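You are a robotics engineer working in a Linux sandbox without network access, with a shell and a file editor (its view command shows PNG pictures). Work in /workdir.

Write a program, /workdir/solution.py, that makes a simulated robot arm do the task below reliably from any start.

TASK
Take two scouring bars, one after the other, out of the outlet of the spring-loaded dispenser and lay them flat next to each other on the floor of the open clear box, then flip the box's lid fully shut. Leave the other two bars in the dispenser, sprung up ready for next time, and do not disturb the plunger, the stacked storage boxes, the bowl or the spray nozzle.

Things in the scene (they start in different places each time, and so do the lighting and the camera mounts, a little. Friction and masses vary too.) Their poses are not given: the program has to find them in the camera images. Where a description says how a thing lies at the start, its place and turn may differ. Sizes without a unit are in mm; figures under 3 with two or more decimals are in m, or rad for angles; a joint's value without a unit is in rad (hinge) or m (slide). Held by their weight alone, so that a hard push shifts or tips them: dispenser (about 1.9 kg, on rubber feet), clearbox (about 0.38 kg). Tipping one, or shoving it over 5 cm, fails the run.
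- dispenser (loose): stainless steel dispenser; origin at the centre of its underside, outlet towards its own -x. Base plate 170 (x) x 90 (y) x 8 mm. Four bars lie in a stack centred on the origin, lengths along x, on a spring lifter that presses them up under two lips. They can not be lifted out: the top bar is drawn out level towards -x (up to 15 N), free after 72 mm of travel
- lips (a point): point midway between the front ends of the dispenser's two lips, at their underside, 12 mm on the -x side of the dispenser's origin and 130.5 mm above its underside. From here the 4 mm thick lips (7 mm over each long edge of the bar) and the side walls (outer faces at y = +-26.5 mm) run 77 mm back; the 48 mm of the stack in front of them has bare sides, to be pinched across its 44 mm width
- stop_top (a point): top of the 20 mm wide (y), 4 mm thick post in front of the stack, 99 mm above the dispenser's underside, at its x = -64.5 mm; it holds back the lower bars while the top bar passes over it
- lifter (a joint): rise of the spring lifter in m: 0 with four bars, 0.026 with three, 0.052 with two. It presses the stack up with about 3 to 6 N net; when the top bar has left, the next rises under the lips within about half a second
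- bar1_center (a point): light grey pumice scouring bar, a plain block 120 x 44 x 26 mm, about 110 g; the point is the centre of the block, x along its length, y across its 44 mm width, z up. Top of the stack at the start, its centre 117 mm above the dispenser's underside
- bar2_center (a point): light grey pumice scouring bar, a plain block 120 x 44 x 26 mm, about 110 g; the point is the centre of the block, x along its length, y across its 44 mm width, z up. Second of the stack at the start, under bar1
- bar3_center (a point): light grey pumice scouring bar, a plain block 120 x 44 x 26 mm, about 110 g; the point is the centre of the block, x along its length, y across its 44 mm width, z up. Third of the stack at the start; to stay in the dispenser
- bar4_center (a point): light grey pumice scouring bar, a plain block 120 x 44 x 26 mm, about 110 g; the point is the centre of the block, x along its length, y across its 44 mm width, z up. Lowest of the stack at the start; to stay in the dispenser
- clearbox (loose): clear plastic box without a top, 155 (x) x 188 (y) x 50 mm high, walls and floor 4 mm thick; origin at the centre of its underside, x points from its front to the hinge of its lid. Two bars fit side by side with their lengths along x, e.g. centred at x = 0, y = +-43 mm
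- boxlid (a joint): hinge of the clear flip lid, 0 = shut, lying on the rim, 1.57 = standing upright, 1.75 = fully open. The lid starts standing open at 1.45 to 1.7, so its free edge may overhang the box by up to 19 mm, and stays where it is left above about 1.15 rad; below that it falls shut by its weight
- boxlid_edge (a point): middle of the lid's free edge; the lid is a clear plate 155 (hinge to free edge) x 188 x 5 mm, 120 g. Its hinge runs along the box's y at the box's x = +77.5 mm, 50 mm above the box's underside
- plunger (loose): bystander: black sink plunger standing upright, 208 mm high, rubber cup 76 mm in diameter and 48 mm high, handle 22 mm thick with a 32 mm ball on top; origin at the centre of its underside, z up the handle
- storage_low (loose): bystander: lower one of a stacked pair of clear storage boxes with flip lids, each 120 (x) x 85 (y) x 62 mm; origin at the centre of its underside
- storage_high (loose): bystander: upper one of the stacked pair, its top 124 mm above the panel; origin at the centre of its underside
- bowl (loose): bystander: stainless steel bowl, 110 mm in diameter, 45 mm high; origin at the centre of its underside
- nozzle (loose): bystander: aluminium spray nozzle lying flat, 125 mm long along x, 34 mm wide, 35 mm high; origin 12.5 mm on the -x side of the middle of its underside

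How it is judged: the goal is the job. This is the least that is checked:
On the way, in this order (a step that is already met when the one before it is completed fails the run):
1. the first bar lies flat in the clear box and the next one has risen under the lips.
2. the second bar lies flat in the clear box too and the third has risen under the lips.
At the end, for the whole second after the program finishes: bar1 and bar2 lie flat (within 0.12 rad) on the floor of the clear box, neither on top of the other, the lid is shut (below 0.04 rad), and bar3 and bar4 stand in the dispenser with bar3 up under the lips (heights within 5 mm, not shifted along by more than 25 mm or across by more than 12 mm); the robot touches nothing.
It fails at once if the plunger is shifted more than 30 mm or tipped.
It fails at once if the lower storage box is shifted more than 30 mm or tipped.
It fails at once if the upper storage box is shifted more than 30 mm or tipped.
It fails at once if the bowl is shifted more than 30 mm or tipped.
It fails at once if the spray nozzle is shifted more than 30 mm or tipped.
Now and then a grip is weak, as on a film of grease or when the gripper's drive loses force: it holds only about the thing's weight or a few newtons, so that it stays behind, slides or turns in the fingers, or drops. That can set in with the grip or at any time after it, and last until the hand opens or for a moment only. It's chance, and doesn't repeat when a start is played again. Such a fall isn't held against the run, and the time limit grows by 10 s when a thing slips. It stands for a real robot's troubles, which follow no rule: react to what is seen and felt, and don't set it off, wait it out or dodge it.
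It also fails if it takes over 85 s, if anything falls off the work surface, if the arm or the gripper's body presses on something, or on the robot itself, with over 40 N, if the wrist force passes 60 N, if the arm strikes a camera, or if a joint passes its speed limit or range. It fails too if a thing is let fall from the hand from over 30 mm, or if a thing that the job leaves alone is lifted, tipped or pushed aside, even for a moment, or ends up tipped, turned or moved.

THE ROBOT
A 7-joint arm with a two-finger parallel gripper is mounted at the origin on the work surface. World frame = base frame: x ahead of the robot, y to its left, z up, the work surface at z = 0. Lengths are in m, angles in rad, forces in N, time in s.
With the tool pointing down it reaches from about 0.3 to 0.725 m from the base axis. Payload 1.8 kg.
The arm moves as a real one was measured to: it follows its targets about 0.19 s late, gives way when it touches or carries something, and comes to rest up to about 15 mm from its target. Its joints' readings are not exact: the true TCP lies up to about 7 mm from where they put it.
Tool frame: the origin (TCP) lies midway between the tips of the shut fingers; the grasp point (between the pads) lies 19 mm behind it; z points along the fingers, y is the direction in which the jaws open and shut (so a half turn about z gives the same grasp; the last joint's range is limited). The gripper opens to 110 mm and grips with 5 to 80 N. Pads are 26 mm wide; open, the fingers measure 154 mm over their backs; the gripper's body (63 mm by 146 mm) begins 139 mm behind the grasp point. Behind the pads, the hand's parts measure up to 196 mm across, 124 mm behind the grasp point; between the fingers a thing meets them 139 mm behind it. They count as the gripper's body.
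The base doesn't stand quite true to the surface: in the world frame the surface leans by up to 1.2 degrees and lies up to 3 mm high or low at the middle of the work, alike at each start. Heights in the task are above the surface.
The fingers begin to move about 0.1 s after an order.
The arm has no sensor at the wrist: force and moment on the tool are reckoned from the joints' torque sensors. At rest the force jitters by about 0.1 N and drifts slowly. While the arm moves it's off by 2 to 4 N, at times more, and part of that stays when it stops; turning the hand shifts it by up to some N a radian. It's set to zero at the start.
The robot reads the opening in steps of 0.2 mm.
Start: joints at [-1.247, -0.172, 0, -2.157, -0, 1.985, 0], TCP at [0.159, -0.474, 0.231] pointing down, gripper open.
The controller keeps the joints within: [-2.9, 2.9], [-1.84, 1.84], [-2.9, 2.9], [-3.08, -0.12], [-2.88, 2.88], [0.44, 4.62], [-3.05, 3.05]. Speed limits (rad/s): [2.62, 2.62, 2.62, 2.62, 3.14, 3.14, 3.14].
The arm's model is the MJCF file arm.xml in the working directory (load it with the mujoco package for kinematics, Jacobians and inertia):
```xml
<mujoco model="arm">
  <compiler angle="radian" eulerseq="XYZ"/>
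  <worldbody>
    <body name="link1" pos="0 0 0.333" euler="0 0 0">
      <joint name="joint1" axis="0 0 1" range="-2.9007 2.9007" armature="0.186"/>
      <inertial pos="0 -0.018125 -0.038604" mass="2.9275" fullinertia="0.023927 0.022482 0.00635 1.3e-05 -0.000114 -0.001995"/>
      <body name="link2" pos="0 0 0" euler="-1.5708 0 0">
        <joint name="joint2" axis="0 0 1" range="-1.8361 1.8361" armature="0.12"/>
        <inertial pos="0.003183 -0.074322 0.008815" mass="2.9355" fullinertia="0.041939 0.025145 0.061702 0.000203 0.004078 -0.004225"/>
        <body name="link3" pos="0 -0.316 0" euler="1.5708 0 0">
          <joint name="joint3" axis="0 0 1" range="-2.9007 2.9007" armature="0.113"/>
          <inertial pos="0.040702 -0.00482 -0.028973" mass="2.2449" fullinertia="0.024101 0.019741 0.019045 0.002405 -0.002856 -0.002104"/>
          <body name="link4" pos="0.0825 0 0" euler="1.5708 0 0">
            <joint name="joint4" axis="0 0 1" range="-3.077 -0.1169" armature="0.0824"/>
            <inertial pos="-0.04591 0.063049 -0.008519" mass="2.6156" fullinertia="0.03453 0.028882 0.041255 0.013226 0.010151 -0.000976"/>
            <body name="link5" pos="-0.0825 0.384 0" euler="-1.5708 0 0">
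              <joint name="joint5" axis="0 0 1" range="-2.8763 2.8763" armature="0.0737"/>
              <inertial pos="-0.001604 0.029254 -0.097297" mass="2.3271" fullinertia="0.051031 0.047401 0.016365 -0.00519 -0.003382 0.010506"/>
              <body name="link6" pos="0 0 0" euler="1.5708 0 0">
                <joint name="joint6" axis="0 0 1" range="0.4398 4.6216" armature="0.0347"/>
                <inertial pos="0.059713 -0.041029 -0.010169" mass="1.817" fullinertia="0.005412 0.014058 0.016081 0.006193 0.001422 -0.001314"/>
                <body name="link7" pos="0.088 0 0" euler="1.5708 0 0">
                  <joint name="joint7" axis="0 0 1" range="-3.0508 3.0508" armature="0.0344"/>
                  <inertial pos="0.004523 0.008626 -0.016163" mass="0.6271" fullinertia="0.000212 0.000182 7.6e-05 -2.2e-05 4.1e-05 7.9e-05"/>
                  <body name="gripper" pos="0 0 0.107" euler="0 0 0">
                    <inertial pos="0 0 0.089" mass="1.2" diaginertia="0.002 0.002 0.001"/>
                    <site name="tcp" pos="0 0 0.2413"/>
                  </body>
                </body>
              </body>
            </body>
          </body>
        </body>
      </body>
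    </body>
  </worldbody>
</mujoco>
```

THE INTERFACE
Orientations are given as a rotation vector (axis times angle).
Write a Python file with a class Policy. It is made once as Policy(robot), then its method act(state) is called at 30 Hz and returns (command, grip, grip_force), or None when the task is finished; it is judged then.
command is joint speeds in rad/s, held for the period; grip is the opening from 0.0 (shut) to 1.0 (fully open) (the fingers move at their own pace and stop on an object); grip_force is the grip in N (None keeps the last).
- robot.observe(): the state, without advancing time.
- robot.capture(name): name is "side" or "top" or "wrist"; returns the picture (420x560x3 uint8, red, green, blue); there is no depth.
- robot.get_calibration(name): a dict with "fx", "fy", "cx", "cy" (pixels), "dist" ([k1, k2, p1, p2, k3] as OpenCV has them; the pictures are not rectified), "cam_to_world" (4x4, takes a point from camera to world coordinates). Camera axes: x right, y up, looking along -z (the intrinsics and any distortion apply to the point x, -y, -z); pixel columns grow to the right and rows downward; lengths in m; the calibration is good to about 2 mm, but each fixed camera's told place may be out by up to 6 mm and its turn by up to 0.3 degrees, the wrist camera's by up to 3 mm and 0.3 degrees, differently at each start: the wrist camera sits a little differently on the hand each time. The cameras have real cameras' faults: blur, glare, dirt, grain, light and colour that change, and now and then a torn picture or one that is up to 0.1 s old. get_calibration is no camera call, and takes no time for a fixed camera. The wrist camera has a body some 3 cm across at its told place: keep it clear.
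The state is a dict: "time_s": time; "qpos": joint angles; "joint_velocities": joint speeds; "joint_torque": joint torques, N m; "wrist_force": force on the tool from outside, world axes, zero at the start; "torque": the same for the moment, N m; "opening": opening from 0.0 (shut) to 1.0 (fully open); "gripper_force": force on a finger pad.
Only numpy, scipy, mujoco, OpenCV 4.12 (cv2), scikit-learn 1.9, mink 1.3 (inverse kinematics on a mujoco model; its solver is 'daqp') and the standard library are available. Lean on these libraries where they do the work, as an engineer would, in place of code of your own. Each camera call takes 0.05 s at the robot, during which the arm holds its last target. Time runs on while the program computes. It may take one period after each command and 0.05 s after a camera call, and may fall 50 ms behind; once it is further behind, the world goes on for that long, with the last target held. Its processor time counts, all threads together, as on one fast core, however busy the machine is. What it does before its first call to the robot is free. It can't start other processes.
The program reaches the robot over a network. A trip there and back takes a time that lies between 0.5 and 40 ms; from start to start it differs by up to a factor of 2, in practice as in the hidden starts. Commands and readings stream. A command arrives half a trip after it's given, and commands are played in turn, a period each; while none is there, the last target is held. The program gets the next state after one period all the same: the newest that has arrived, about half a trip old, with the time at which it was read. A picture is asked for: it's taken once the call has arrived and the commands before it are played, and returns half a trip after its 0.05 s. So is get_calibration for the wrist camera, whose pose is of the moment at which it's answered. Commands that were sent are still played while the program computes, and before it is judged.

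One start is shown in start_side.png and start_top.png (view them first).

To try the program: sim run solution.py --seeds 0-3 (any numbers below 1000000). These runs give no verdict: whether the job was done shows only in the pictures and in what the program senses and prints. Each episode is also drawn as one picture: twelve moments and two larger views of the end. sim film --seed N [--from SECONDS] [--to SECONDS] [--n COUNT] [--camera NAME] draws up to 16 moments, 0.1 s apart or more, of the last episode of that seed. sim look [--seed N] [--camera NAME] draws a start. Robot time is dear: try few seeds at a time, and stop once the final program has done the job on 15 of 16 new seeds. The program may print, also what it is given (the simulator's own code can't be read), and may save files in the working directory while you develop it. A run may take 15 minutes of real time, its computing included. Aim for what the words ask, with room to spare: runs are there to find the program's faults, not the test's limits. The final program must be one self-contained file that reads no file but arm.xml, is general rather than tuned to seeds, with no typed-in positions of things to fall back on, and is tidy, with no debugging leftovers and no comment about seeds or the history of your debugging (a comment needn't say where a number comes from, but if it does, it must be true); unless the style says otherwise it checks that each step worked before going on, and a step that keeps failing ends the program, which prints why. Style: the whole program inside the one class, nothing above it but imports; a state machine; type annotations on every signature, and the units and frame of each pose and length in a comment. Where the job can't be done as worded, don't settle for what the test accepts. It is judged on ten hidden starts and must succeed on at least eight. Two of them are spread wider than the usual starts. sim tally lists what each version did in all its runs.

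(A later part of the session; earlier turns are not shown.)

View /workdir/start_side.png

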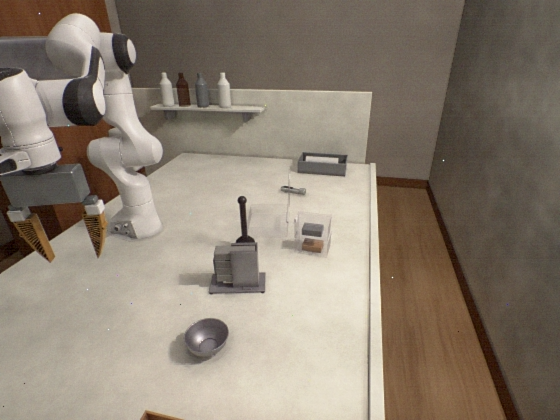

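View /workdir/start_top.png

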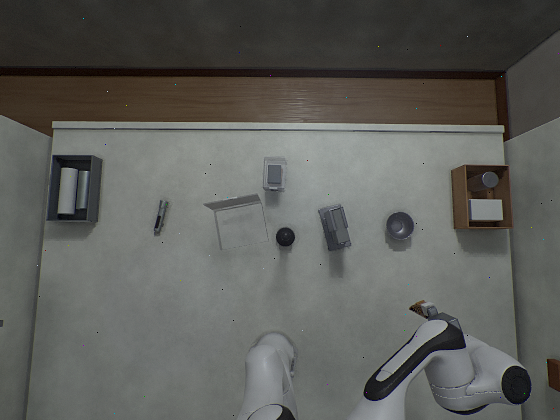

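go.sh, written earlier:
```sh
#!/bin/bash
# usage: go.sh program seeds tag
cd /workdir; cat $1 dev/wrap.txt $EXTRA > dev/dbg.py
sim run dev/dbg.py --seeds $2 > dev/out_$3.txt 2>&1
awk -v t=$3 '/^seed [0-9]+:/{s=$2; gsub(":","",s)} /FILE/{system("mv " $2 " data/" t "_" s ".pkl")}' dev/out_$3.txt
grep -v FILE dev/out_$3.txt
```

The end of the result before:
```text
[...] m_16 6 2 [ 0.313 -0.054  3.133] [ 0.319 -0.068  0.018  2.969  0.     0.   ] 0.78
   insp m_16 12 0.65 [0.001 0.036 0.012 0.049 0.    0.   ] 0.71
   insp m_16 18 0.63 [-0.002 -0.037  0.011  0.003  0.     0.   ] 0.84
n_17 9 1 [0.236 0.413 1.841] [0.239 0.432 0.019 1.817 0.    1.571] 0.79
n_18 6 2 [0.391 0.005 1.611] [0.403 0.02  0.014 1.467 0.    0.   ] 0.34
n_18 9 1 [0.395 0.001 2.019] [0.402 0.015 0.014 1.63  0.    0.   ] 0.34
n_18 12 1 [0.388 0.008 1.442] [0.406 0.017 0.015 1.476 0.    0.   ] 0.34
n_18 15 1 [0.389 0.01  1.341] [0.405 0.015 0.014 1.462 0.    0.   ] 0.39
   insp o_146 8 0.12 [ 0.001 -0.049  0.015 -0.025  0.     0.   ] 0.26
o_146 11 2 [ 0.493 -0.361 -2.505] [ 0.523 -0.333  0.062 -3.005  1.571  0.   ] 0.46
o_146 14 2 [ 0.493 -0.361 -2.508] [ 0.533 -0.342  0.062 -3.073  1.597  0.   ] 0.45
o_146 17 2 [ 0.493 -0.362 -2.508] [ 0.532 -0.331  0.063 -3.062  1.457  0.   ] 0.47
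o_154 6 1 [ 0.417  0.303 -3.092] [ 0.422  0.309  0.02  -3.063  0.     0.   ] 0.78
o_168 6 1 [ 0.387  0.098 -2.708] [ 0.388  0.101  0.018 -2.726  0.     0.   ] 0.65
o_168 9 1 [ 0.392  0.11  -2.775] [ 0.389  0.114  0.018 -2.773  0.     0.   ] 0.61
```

```bash
cd /workdir && wc solution.py && sed -n 1,380p solution.py
```

```bash
cd /workdir && sed -n 381,740p solution.py
```

```bash
cd /workdir && sed -n 741,1100p solution.py; cat dev/go.sh; sim tally
```

```text
 1003  7471 62086 solution.py
from __future__ import annotations

import itertools
from collections import Counter, deque
from collections.abc import Callable, Generator, Sequence
from dataclasses import dataclass, field, replace
from enum import Enum, auto
from typing import Any

import cv2
import mink
import mujoco
import numpy as np
from scipy import ndimage
from scipy.spatial.transform import Rotation


class Policy:
    """Draws two scouring bars from the dispenser, lays them in the clear box and shuts its lid.

    A state machine: each stage is a generator that yields one command a period and returns the next stage.
    Things are found by fitting models of their edges to the pictures.

    A pose is (x, y, z, yaw, pitch, roll) in m and rad; the box's pose has the lid's angle as a seventh entry.
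    The frames of the things are those of the task. The hand frame has its origin at the TCP, x towards the
    wrist camera, y along the jaws and z up the fingers, so a hand that points down has no pitch or roll.
    """

    class Stage(Enum):
        SURVEY = auto()  # find the dispenser, the box and the plunger
        AIM = auto()  # measure the dispenser and its top bar from close by
        GRIP = auto()  # pinch the top bar
        DRAW = auto()  # pull it out from under the lips
        CARRY = auto()  # take it to the box
        LAY = auto()  # put it on the box's floor
        INSPECT = auto()  # see that it lies flat
        SEARCH = auto()  # find a bar that fell
        EXAMINE = auto()  # measure how it lies
        TOPPLE = auto()  # push over a bar that lies on its narrow side
        PICK_UP = auto()  # take a fallen bar
        SHUT = auto()  # flip the lid
        REVIEW = auto()  # see that the next bar has sprung up
        DONE = auto()
        FAILED = auto()

    @dataclass
    class View:
        """A picture with the lens distortion taken out, and its camera; world frame unless rebased."""

        shade: np.ndarray  # log brightness of each pixel
        usable: np.ndarray  # 1 where the scene is seen, 0 on the hand and at the picture's rim
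        projection: np.ndarray  # 3x4, from the view's frame (m) to homogeneous pixels
        eye: np.ndarray  # place of the camera in the view's frame, m
        slopes: dict[float, tuple[np.ndarray, float]] = field(default_factory=dict)  # by blur

    @dataclass
    class Shape:
        """The edges of a thing, cut into short strokes; the thing's own frame, m."""

        strokes: np.ndarray  # (n, 2, 3): both ends of each stroke
        solids: np.ndarray  # (k, 2, 3): low and high corners of the blocks that can hide strokes
        hinged: np.ndarray  # (n,): marks the strokes of the lid, which are given for the shut lid

    Command = tuple[np.ndarray, float, float]  # joint speeds (rad/s), opening (0 to 1), grip force (N)
    Steps = Generator[Command, None, Any]

    PERIOD = 1 / 30  # s
    TIME_LIMIT = 85.0  # s
    MOST_FAILURES = 6  # of any one stage

    # The arm's servo, as fitted to logged moves: a spring and damper on each joint and on the flange.
    JOINT_SPRING = np.array([40.0, 30.0, 50.0, 25.0, 35.0, 25.0, 10.0])  # N m/rad
    JOINT_DAMPER = np.array([5.6, 7.8, 5.1, 5.8, 3.0, 2.4, 1.2])  # N m s/rad
    JOINT_FRICTION = np.array([0.66, 0.84, 0.62, 0.89, 0.48, 0.62, 0.40])  # N m
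    FLANGE_SPRING = np.repeat([400.0, 15.0], 3)  # N/m, N m/rad
    FLANGE_DAMPER = np.repeat([37.0, 2.0], 3)  # N s/m, N m s/rad
    LAG = 5  # periods from a command to the reading that shows it

    TOOL_AXES = np.diag([1.0, -1.0, -1.0])  # between the tool frame and the hand frame
    NEAREST, FARTHEST = 0.325, 0.66  # easy distances from the base axis for a hand that points down, m
    WRIST = 0.348  # from the TCP up to the wrist's pitch axis, m
    STROKE = 0.11  # widest gap of the jaws, m
    FIRM, SOFT = 60.0, 5.0  # grip forces, N: to hold a bar, and to let it swivel
    PINCH = np.array([0.0, 0.0, 0.009])  # middle of the pads' contact with a bar; hand frame, m
    SEAT = np.array([0.034, 0.0, 0.005, 0.0, 0.0, 0.0])  # pose of a well-held bar; hand frame, m and rad

    BAR = np.array([0.06, 0.022, 0.013])  # half sizes; bar frame, m
    LIPS_TOP = 0.1345  # z in the dispenser frame, m
    TOP_BAR = 0.1175  # z of the top bar's centre in the dispenser frame, m
    FREE = 0.072  # travel along the dispenser's -x that frees a bar, m
    HINGE = np.array([0.0775, 0.0, 0.05])  # box frame, m
    LID = 0.155  # from the hinge to the lid's free edge, m
    FLOOR = 0.004  # z of the box's floor in the box frame, m
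    CLEAR = 0.26  # world z at which the empty hand passes over everything, m
    CLEAR_LADEN = 0.315  # world z at which even a bar that hangs down does, m

    SURE = 0.76  # support above which a bar's fit needs no second thought
    CELL = 0.003  # spacing of the search grid in the world's x and y, m
    # Rounds of a fit: (how far the tried poses shift the edges, blur), both in pixels.
    ROUGH = ((2.0, 1.5), (1.0, 1.5), (0.6, 0.8), (0.3, 0.8))
    WIDE = ((15.0, 4.0), (7.0, 4.0), (3.0, 2.5), (1.5, 1.5))
    FINE = ((1.2, 1.5), (0.8, 1.5), (0.6, 0.8), (0.4, 0.8), (0.25, 0.8), (0.12, 0.8))
    FULL = ((6.0, 2.5), (3.0, 2.5), (2.0, 1.5)) + FINE

    def __init__(self, robot: Any) -> None:
        cv2.setNumThreads(1)
        self.robot = robot
        self.random = np.random.default_rng(0)
        self.state: dict[str, Any] = {}
        self.stage = self.Stage.SURVEY
        self.steps = self.run()
        self.failures: Counter[Policy.Stage] = Counter()

        model = mujoco.MjModel.from_xml_path("arm.xml")
        self.planned, self.sensed = mink.Configuration(model), mink.Configuration(model)
        self.reach = mink.FrameTask("tcp", "site", position_cost=1.0, orientation_cost=0.5)
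        self.elbow = mink.PostureTask(model, cost=np.array([0, 0, 1.0, 0, 0, 0, 0]))
        self.elbow.set_target(np.zeros(7))
        speeds = {f"joint{number}": 1.5 if number <= 4 else 1.8 for number in range(1, 8)}  # rad/s
        self.limits = [mink.ConfigurationLimit(model, min_distance_from_limits=0.06), mink.VelocityLimit(model, speeds)]
        self.plan: deque[np.ndarray] = deque(maxlen=self.LAG + 1)  # the last planned joint angles, rad
        self.target = np.zeros(7)  # the servo's joint target, rad
        self.friction = np.zeros(7)  # torque given against the joints' friction, N m
        self.trim = np.zeros(7)  # integral torque, N m
        self.wanted_force: np.ndarray | None = None  # world frame, N; if set, the hand yields towards it in its y and z
        self.goal = np.zeros(6)  # planned hand pose; world frame, m and rad
        self.home = np.zeros(6)  # hand pose at the start; world frame, m and rad
        self.gap, self.squeeze = self.STROKE, self.FIRM  # m, N

        # World x and y of the search grid, m: the arm's reach and a rim round it.
        self.grid = np.meshgrid(np.arange(0.12, 0.85, self.CELL), np.arange(-0.66, 0.66, self.CELL), indexing="ij")
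        self.lips_shape, self.dispenser_shape = self.dispenser_shapes()
        self.box_shape = self.clear_box_shape()
        self.plunger_shape = self.round_shape(((0.038, 0.008), (0.016, 0.192)))
        self.bar_shape, self.bar_ends_shape = self.bar_shapes()

        self.first_top: Policy.View | None = None  # the scene before anything was moved
        self.dispenser, self.box, self.plunger = np.zeros(6), np.zeros(7), np.zeros(6)  # world frame, m and rad
        self.lips_level: float | None = None  # world z of the lips' top as felt, m
        self.drawn_out = 0.0  # the top bar's travel along the dispenser's -x, m
        self.held = self.SEAT.copy()  # pose of the bar in the jaws; hand frame, m and rad
        self.spot = 0.0  # y in the box frame at which this bar is to lie, m
        self.fallen = np.zeros(6)  # pose of a fallen bar; world frame, m and rad
        self.laid: list[np.ndarray] = []  # poses of the bars that lie in the box; box frame, m and rad

    def act(self, state: dict[str, Any]) -> Command | None:
        self.state = state
        return next(self.steps, None)

    # ------------------------------------------------------------------ state machine

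    def run(self) -> Steps:
        self.target = np.array(self.state["qpos"])
        self.plan.extend([self.target] * (self.LAG + 1))
        self.planned.update(self.target)
        self.goal = self.home = self.hand()
        stages = self.Stage
        handlers = {stages.SURVEY: self.survey, stages.AIM: self.aim, stages.GRIP: self.grip,
                    stages.DRAW: self.draw, stages.CARRY: self.carry, stages.LAY: self.lay,
                    stages.INSPECT: self.inspect, stages.SEARCH: self.search, stages.EXAMINE: self.examine,
                    stages.TOPPLE: self.topple, stages.PICK_UP: self.pick_up, stages.SHUT: self.shut,
                    stages.REVIEW: self.review}
        while self.stage in handlers:
            self.stage = yield from handlers[self.stage]()
        if self.stage is stages.DONE:
            print("Done: two bars lie in the box and its lid is shut.")

    def failed(self, why: str, remedy: Stage) -> Stage:
        """Count a failure of the present stage; go on with the remedy unless the stage keeps failing."""
        self.failures[self.stage] += 1
        if self.failures[self.stage] >= self.MOST_FAILURES:
            print(f"Giving up, {self.stage.name} keeps failing: {why}.")
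            return self.Stage.FAILED
        print(f"{self.state['time_s']:.1f} s, {self.stage.name}: {why}; on to {remedy.name}.")
        return remedy

    def survey(self) -> Steps:
        if self.first_top is None:
            self.first_top = self.look("top")
        self.gap = self.STROKE
        again = min(self.failures.total(), 4)  # each new survey looks from somewhere else
        overlook = np.array([0.45 - 0.02 * again, 0.05 * again * (-1) ** again, 0.42, 0, 0, 0])  # world frame, m and rad
        yield from self.move(self.route(overlook, self.CLEAR), settle=0.45)
        views = [self.first_top, self.look("wrist")]
        yaws = np.arange(-0.78, 0.79, 0.065)  # both face the robot; rad
        (_, self.dispenser), dispenser_support = self.find(
            self.dispenser_shape, np.zeros(6), yaws, (0.005, 0.005, 0, 0.04, 0, 0), views)
        (from_top, self.plunger), plunger_support = self.find(
            self.plunger_shape, np.zeros(6), np.zeros(1), (0.005, 0.005, 0, 0, 0, 0), views)
        # Shift the top camera's told place so that it agrees with the wrist camera.
        views[0] = self.rebased(views[0], from_top - self.plunger)
        box_spread = (0.005, 0.005, 0, 0.04, 0, 0, 0.08)  # m, rad
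        (_, self.box), box_support = self.find(self.box_shape, np.r_[np.zeros(6), 1.57], yaws, box_spread, views)
        if min(dispenser_support, plunger_support, box_support) < 0.25:
            return self.failed("the dispenser, the box or the plunger can't be made out", self.Stage.SURVEY)
        self.first_top = views[0]
        self.box, _ = self.fit(self.box_shape, self.box, box_spread, views, self.FULL)
        yield from self.measure_box((0.006, 0.006, 0.003, 0.025, 0, 0, 0.04))
        return self.Stage.AIM

    def aim(self) -> Steps:
        drawn_before = self.drawn_out
        trouble = yield from self.measure_dispenser()
        if trouble:
            return self.failed(trouble, self.Stage.SURVEY if self.lips_level is None else self.Stage.AIM)
        if self.drawn_out < min(drawn_before - 0.015, 0.006):
            return self.failed("the half-drawn bar is gone", self.Stage.SEARCH)
        if self.lips_level is None:
            self.gap = 0.038  # m; sets a fingertip on each lip
            yield from self.move([(self.at(self.dispenser, 0.005, 0, 0.165), 0.15),
                                  (self.at(self.dispenser, 0.005, 0, 0.145), 0.07)], settle=0.2)
            if not (yield from self.touch([(self.at(self.dispenser, 0.005, 0, 0.122), 0.018)], 4.0)):
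                return self.failed("the lips weren't felt where they were seen", self.Stage.AIM)
            self.lips_level = self.hand()[2] + 0.0005  # the fingertips give a little
            self.dispenser[2] = self.lips_level - self.LIPS_TOP
            yield from self.move([(self.at(self.dispenser, 0, 0, 0.155), 0.1)], settle=0)
        return self.Stage.GRIP

    def grip(self) -> Steps:
        self.gap, self.held = 0.07, self.SEAT.copy()
        yield from self.move([(self.at_outlet(self.drawn_out, 0.038), 0.12)], settle=0)
        if (yield from self.touch([(self.at_outlet(self.drawn_out), 0.07)], 9.0, settle=0.4)):
            return self.failed("the fingers met something on the way down", self.Stage.AIM)
        return self.Stage.DRAW

    def draw(self) -> Steps:
        """Pull while bearing down a little: a bar pulled up against the lips wedges and drags the dispenser."""
        trim = self.trim.copy()
        self.wanted_force = self.state["wrist_force"] + np.array([0, 0, 2.0])
        self.gap, self.squeeze = 0.0, self.FIRM
        yield from self.wait(0.55)
        trouble = yield from self.pull(0.028, first=True)
        for _ in range(3):
            if not trouble and self.drawn_out < self.FREE + 0.004:
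                trouble = yield from self.pull(self.FREE, first=False)
        if trouble or self.drawn_out < self.FREE + 0.004:
            self.gap = 0.07
            yield from self.wait(0.3)
            self.wanted_force, self.trim = None, trim
            return self.failed(trouble or "the bar doesn't come free", self.Stage.AIM)
        self.wanted_force, self.trim = None, trim
        yield from self.move([(self.goal + (0, 0, 0.035, 0, 0, 0), 0.1)], settle=0)
        return self.Stage.CARRY

    def pull(self, most: float, first: bool) -> Steps:
        """Pull the bar towards its release by at most a length (m), and look; returns what went wrong, if anything."""
        jammed = self.force_passes(18.0)

        def pulled() -> float:
            """The hand's travel along the dispenser's -x, m."""
            return float(-self.relative(self.dispenser, self.hand())[0] - self.SEAT[0])

        def felt() -> str | None:
            if not self.holding():
                return "the bar isn't between the fingers"
            if not self.firm() and pulled() < self.FREE - 0.02:
                return "the grip has gone weak"
            return "the bar is jammed" if jammed() else None

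        travel = pulled() + min(most, self.FREE + 0.01 - self.drawn_out)  # m
        if not (yield from self.move([(self.at_outlet(travel), 0.05)], lambda: bool(felt()), settle=0.2)):
            return felt()
        view = self.look("wrist")
        if first and self.drawn_out < 0.02:  # further out, too little of the lips is in the picture
            shift, _ = self.fit(self.lips_shape, np.zeros(6), (0.008, 0.002, 0.001, 0.01, 0, 0),
                                [self.rebased(view, self.dispenser)], self.FULL)
            if shift[0] < -0.01:
                self.dispenser = self.compose(self.dispenser, shift)
                return "the dispenser came along"
        seated = self.SEAT + (pulled(), 0, 0, 0, 0, 0)  # the bar at no travel; hand frame, m and rad
        self.drawn_out, _ = self.travel_seen(self.rebased(view, self.hand()), seated, pulled())
        self.held[0] = seated[0] - self.drawn_out
        if self.held[0] > self.SEAT[0] + 0.009 and self.drawn_out < self.FREE - 0.003:
            return "the bar stays behind in the fingers"
        return None

    def carry(self) -> Steps:
        if self.holding():
            self.spot = self.choose_spot()
            yield from self.move(self.route(self.at(self.box, -0.075, self.spot, 0.185), self.CLEAR_LADEN))
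        if not self.holding():
            return self.failed("the bar fell", self.Stage.SEARCH)
        self.measure_held(self.look("wrist"))
        return self.Stage.LAY

    def lay(self) -> Steps:
        """Lower the bar to the floor; one that has turned in the jaws lands far end first and is swivelled flat."""
        turned = self.held[4]  # rad, far end down
        lean = -np.clip(turned, -0.05, 0.5)  # the hand's pitch, rad
        slope = turned + lean  # the bar's pitch, rad
        approach = [(self.laying(slope, lean, -0.035, 0.095), 0.16), (self.laying(slope, lean, 0, 0.058), 0.12)]
        if (yield from self.touch(approach, 9.0, settle=0.25)):
            return self.failed("the bar met something above the box", self.Stage.CARRY)
        if not self.holding():
            return self.failed("the bar fell", self.Stage.SEARCH)
        self.measure_held(self.look("wrist"))
        if abs(self.held[4] - turned) > 0.15:
            return self.failed("the bar turned in the fingers", self.Stage.LAY)
        if turned > 0.2:
            yield from self.touch([(self.laying(slope, lean, 0, 0.003), 0.07)], 6.0, settle=0)
            self.squeeze, last_lean = self.SOFT, max(lean, -0.1)
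            arc = [(self.laying(slope * share, last_lean + (lean - last_lean) * share, 0.003, 0), 0.08)
                   for share in np.linspace(1, 0, 8)]
            yield from self.touch(arc + [(self.laying(0, last_lean, 0.003, -0.01), 0.025)], 7.0)
        else:
            yield from self.touch([(self.laying(slope, lean, 0, 0.012), 0.08),
                                   (self.laying(slope, lean, 0, -0.012), 0.022)], 5.0)
            early = self.hand()[2] - self.laying(0, lean, 0, 0)[2]  # m
            if early < 0.007:
                self.box[2] += np.clip(early, -0.003, 0.003)
            else:  # it landed on one end
                self.squeeze = self.SOFT
                yield from self.wait(0.3)
                yield from self.touch([(self.laying(0, lean, 0, -0.008), 0.03)], 5.0)
        self.gap = 0.056
        yield from self.wait(0.4)
        yield from self.move([(self.goal + (0, 0, 0.06, 0, 0, 0), 0.15),
                              (self.at(self.box, -0.065, self.spot, 0.12), 0.2)], settle=0)
        return self.Stage.INSPECT

    def inspect(self) -> Steps:
        view = yield from self.measure_box((0.003, 0.003, 0, 0.025, 0, 0, 0.04))
        expected = np.array([0, self.spot, self.FLOOR + self.BAR[2], 0, 0, 0])  # box frame, m and rad
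        bar, support = self.fit(self.bar_shape, expected, (0.01, 0.006, 0.002, 0.05, 0, 0),
                                [self.rebased(view, self.box)], self.FULL)
        if support < self.SURE or not self.lies_well(bar):
            self.fallen = self.compose(self.box, bar)
            return self.failed("the bar doesn't seem to lie flat at its spot", self.Stage.EXAMINE)
        return self.count_laid(bar)

    def search(self) -> Steps:
        """Take the arm aside and find the bar as a new dark patch in the top picture."""
        aside = np.r_[self.home[:2], self.CLEAR, self.home[3:]]  # world frame, m and rad
        yield from self.move(self.route(aside, self.CLEAR, 0.45), settle=0)
        self.gap = self.STROKE
        top = replace(self.look("top"), projection=self.first_top.projection, eye=self.first_top.eye)
        patches = self.new_patches(top)
        if not patches:
            return self.failed("no fallen bar is to be seen", self.Stage.SEARCH)
        self.fallen = patches[self.failures[self.Stage.EXAMINE] % len(patches)]
        return self.Stage.EXAMINE

    def examine(self) -> Steps:
        views = []
        for side in sorted((-0.06, 0.1), key=lambda side: abs(self.fallen[1] + side - self.goal[1])):  # world y, m
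            place = self.fallen[:2] + (-0.06, side)  # world frame, m
            outlook = self.reachable(np.r_[place * np.clip(1, *(np.array([0.25, 0.66]) / np.hypot(*place))), self.CLEAR, 0, 0, 0])
            yield from self.move(self.route(outlook, self.CLEAR, 0.45), settle=0.1)
            self.gap = self.STROKE
            yield from self.wait(0.35)
            views.append(self.look("wrist"))
        self.fallen, support = self.fit_fallen(views)
        if support < 0.52:
            return self.failed("no bar is seen there", self.Stage.SEARCH)
        if np.linalg.norm(self.fallen[:2] - self.box[:2]) < 0.2:
            self.box, _ = self.fit(self.box_shape, self.box, (0.005, 0.005, 0, 0.04, 0, 0, 0.05), views, self.FULL)
        in_box = self.relative(self.box, self.fallen)
        if self.lies_well(in_box):
            return self.count_laid(in_box)
        return self.Stage.TOPPLE if abs(self.turn_of(self.fallen)[2, 1]) > 0.75 else self.Stage.PICK_UP

    def topple(self) -> Steps:
        """Push with the flat side of the shut fingers, rising meanwhile: a level push only slides the bar."""
        self.gap = 0.0
        length = self.turn_of(self.fallen)[:, 0]  # world frame
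        heading = np.arctan(-length[0] / length[1])  # across the bar; world frame, rad
        frame = np.r_[self.fallen[:2], self.box[2], heading, 0, 0]  # under the bar, x across it; world frame, m and rad
        pushes = [(self.reachable(self.at(frame, -side * 0.034, y, 0.014)),
                   self.reachable(self.at(frame, side * 0.012, y, 0.044)),
                   self.at(frame, side * 0.036, 0, 0.015) + (0, 0, 0, np.pi / 2, 0, 0))
                  for y in (0, -0.02, 0.02) for side in (1, -1)]
        start, end, landing = max(pushes, key=lambda push: min(self.clearance(push[0]), self.clearance(push[1]), 0.01)
                                  + 0.2 * min(self.clearance(push[2]), 0.03))
        if min(self.clearance(start), self.clearance(end)) < 0:
            print("Giving up: the fallen bar lies on its side where the hand has no room to push it over.")
            return self.Stage.FAILED
        yield from self.move(self.route(start + (0, 0, 0.05, 0, 0, 0), self.CLEAR), settle=0)
        if not (yield from self.touch([(start, 0.1)], 6.0, settle=0)):
            yield from self.move([(end, 0.07)], self.force_passes(8.0), settle=0.1)
        self.fallen = landing
```

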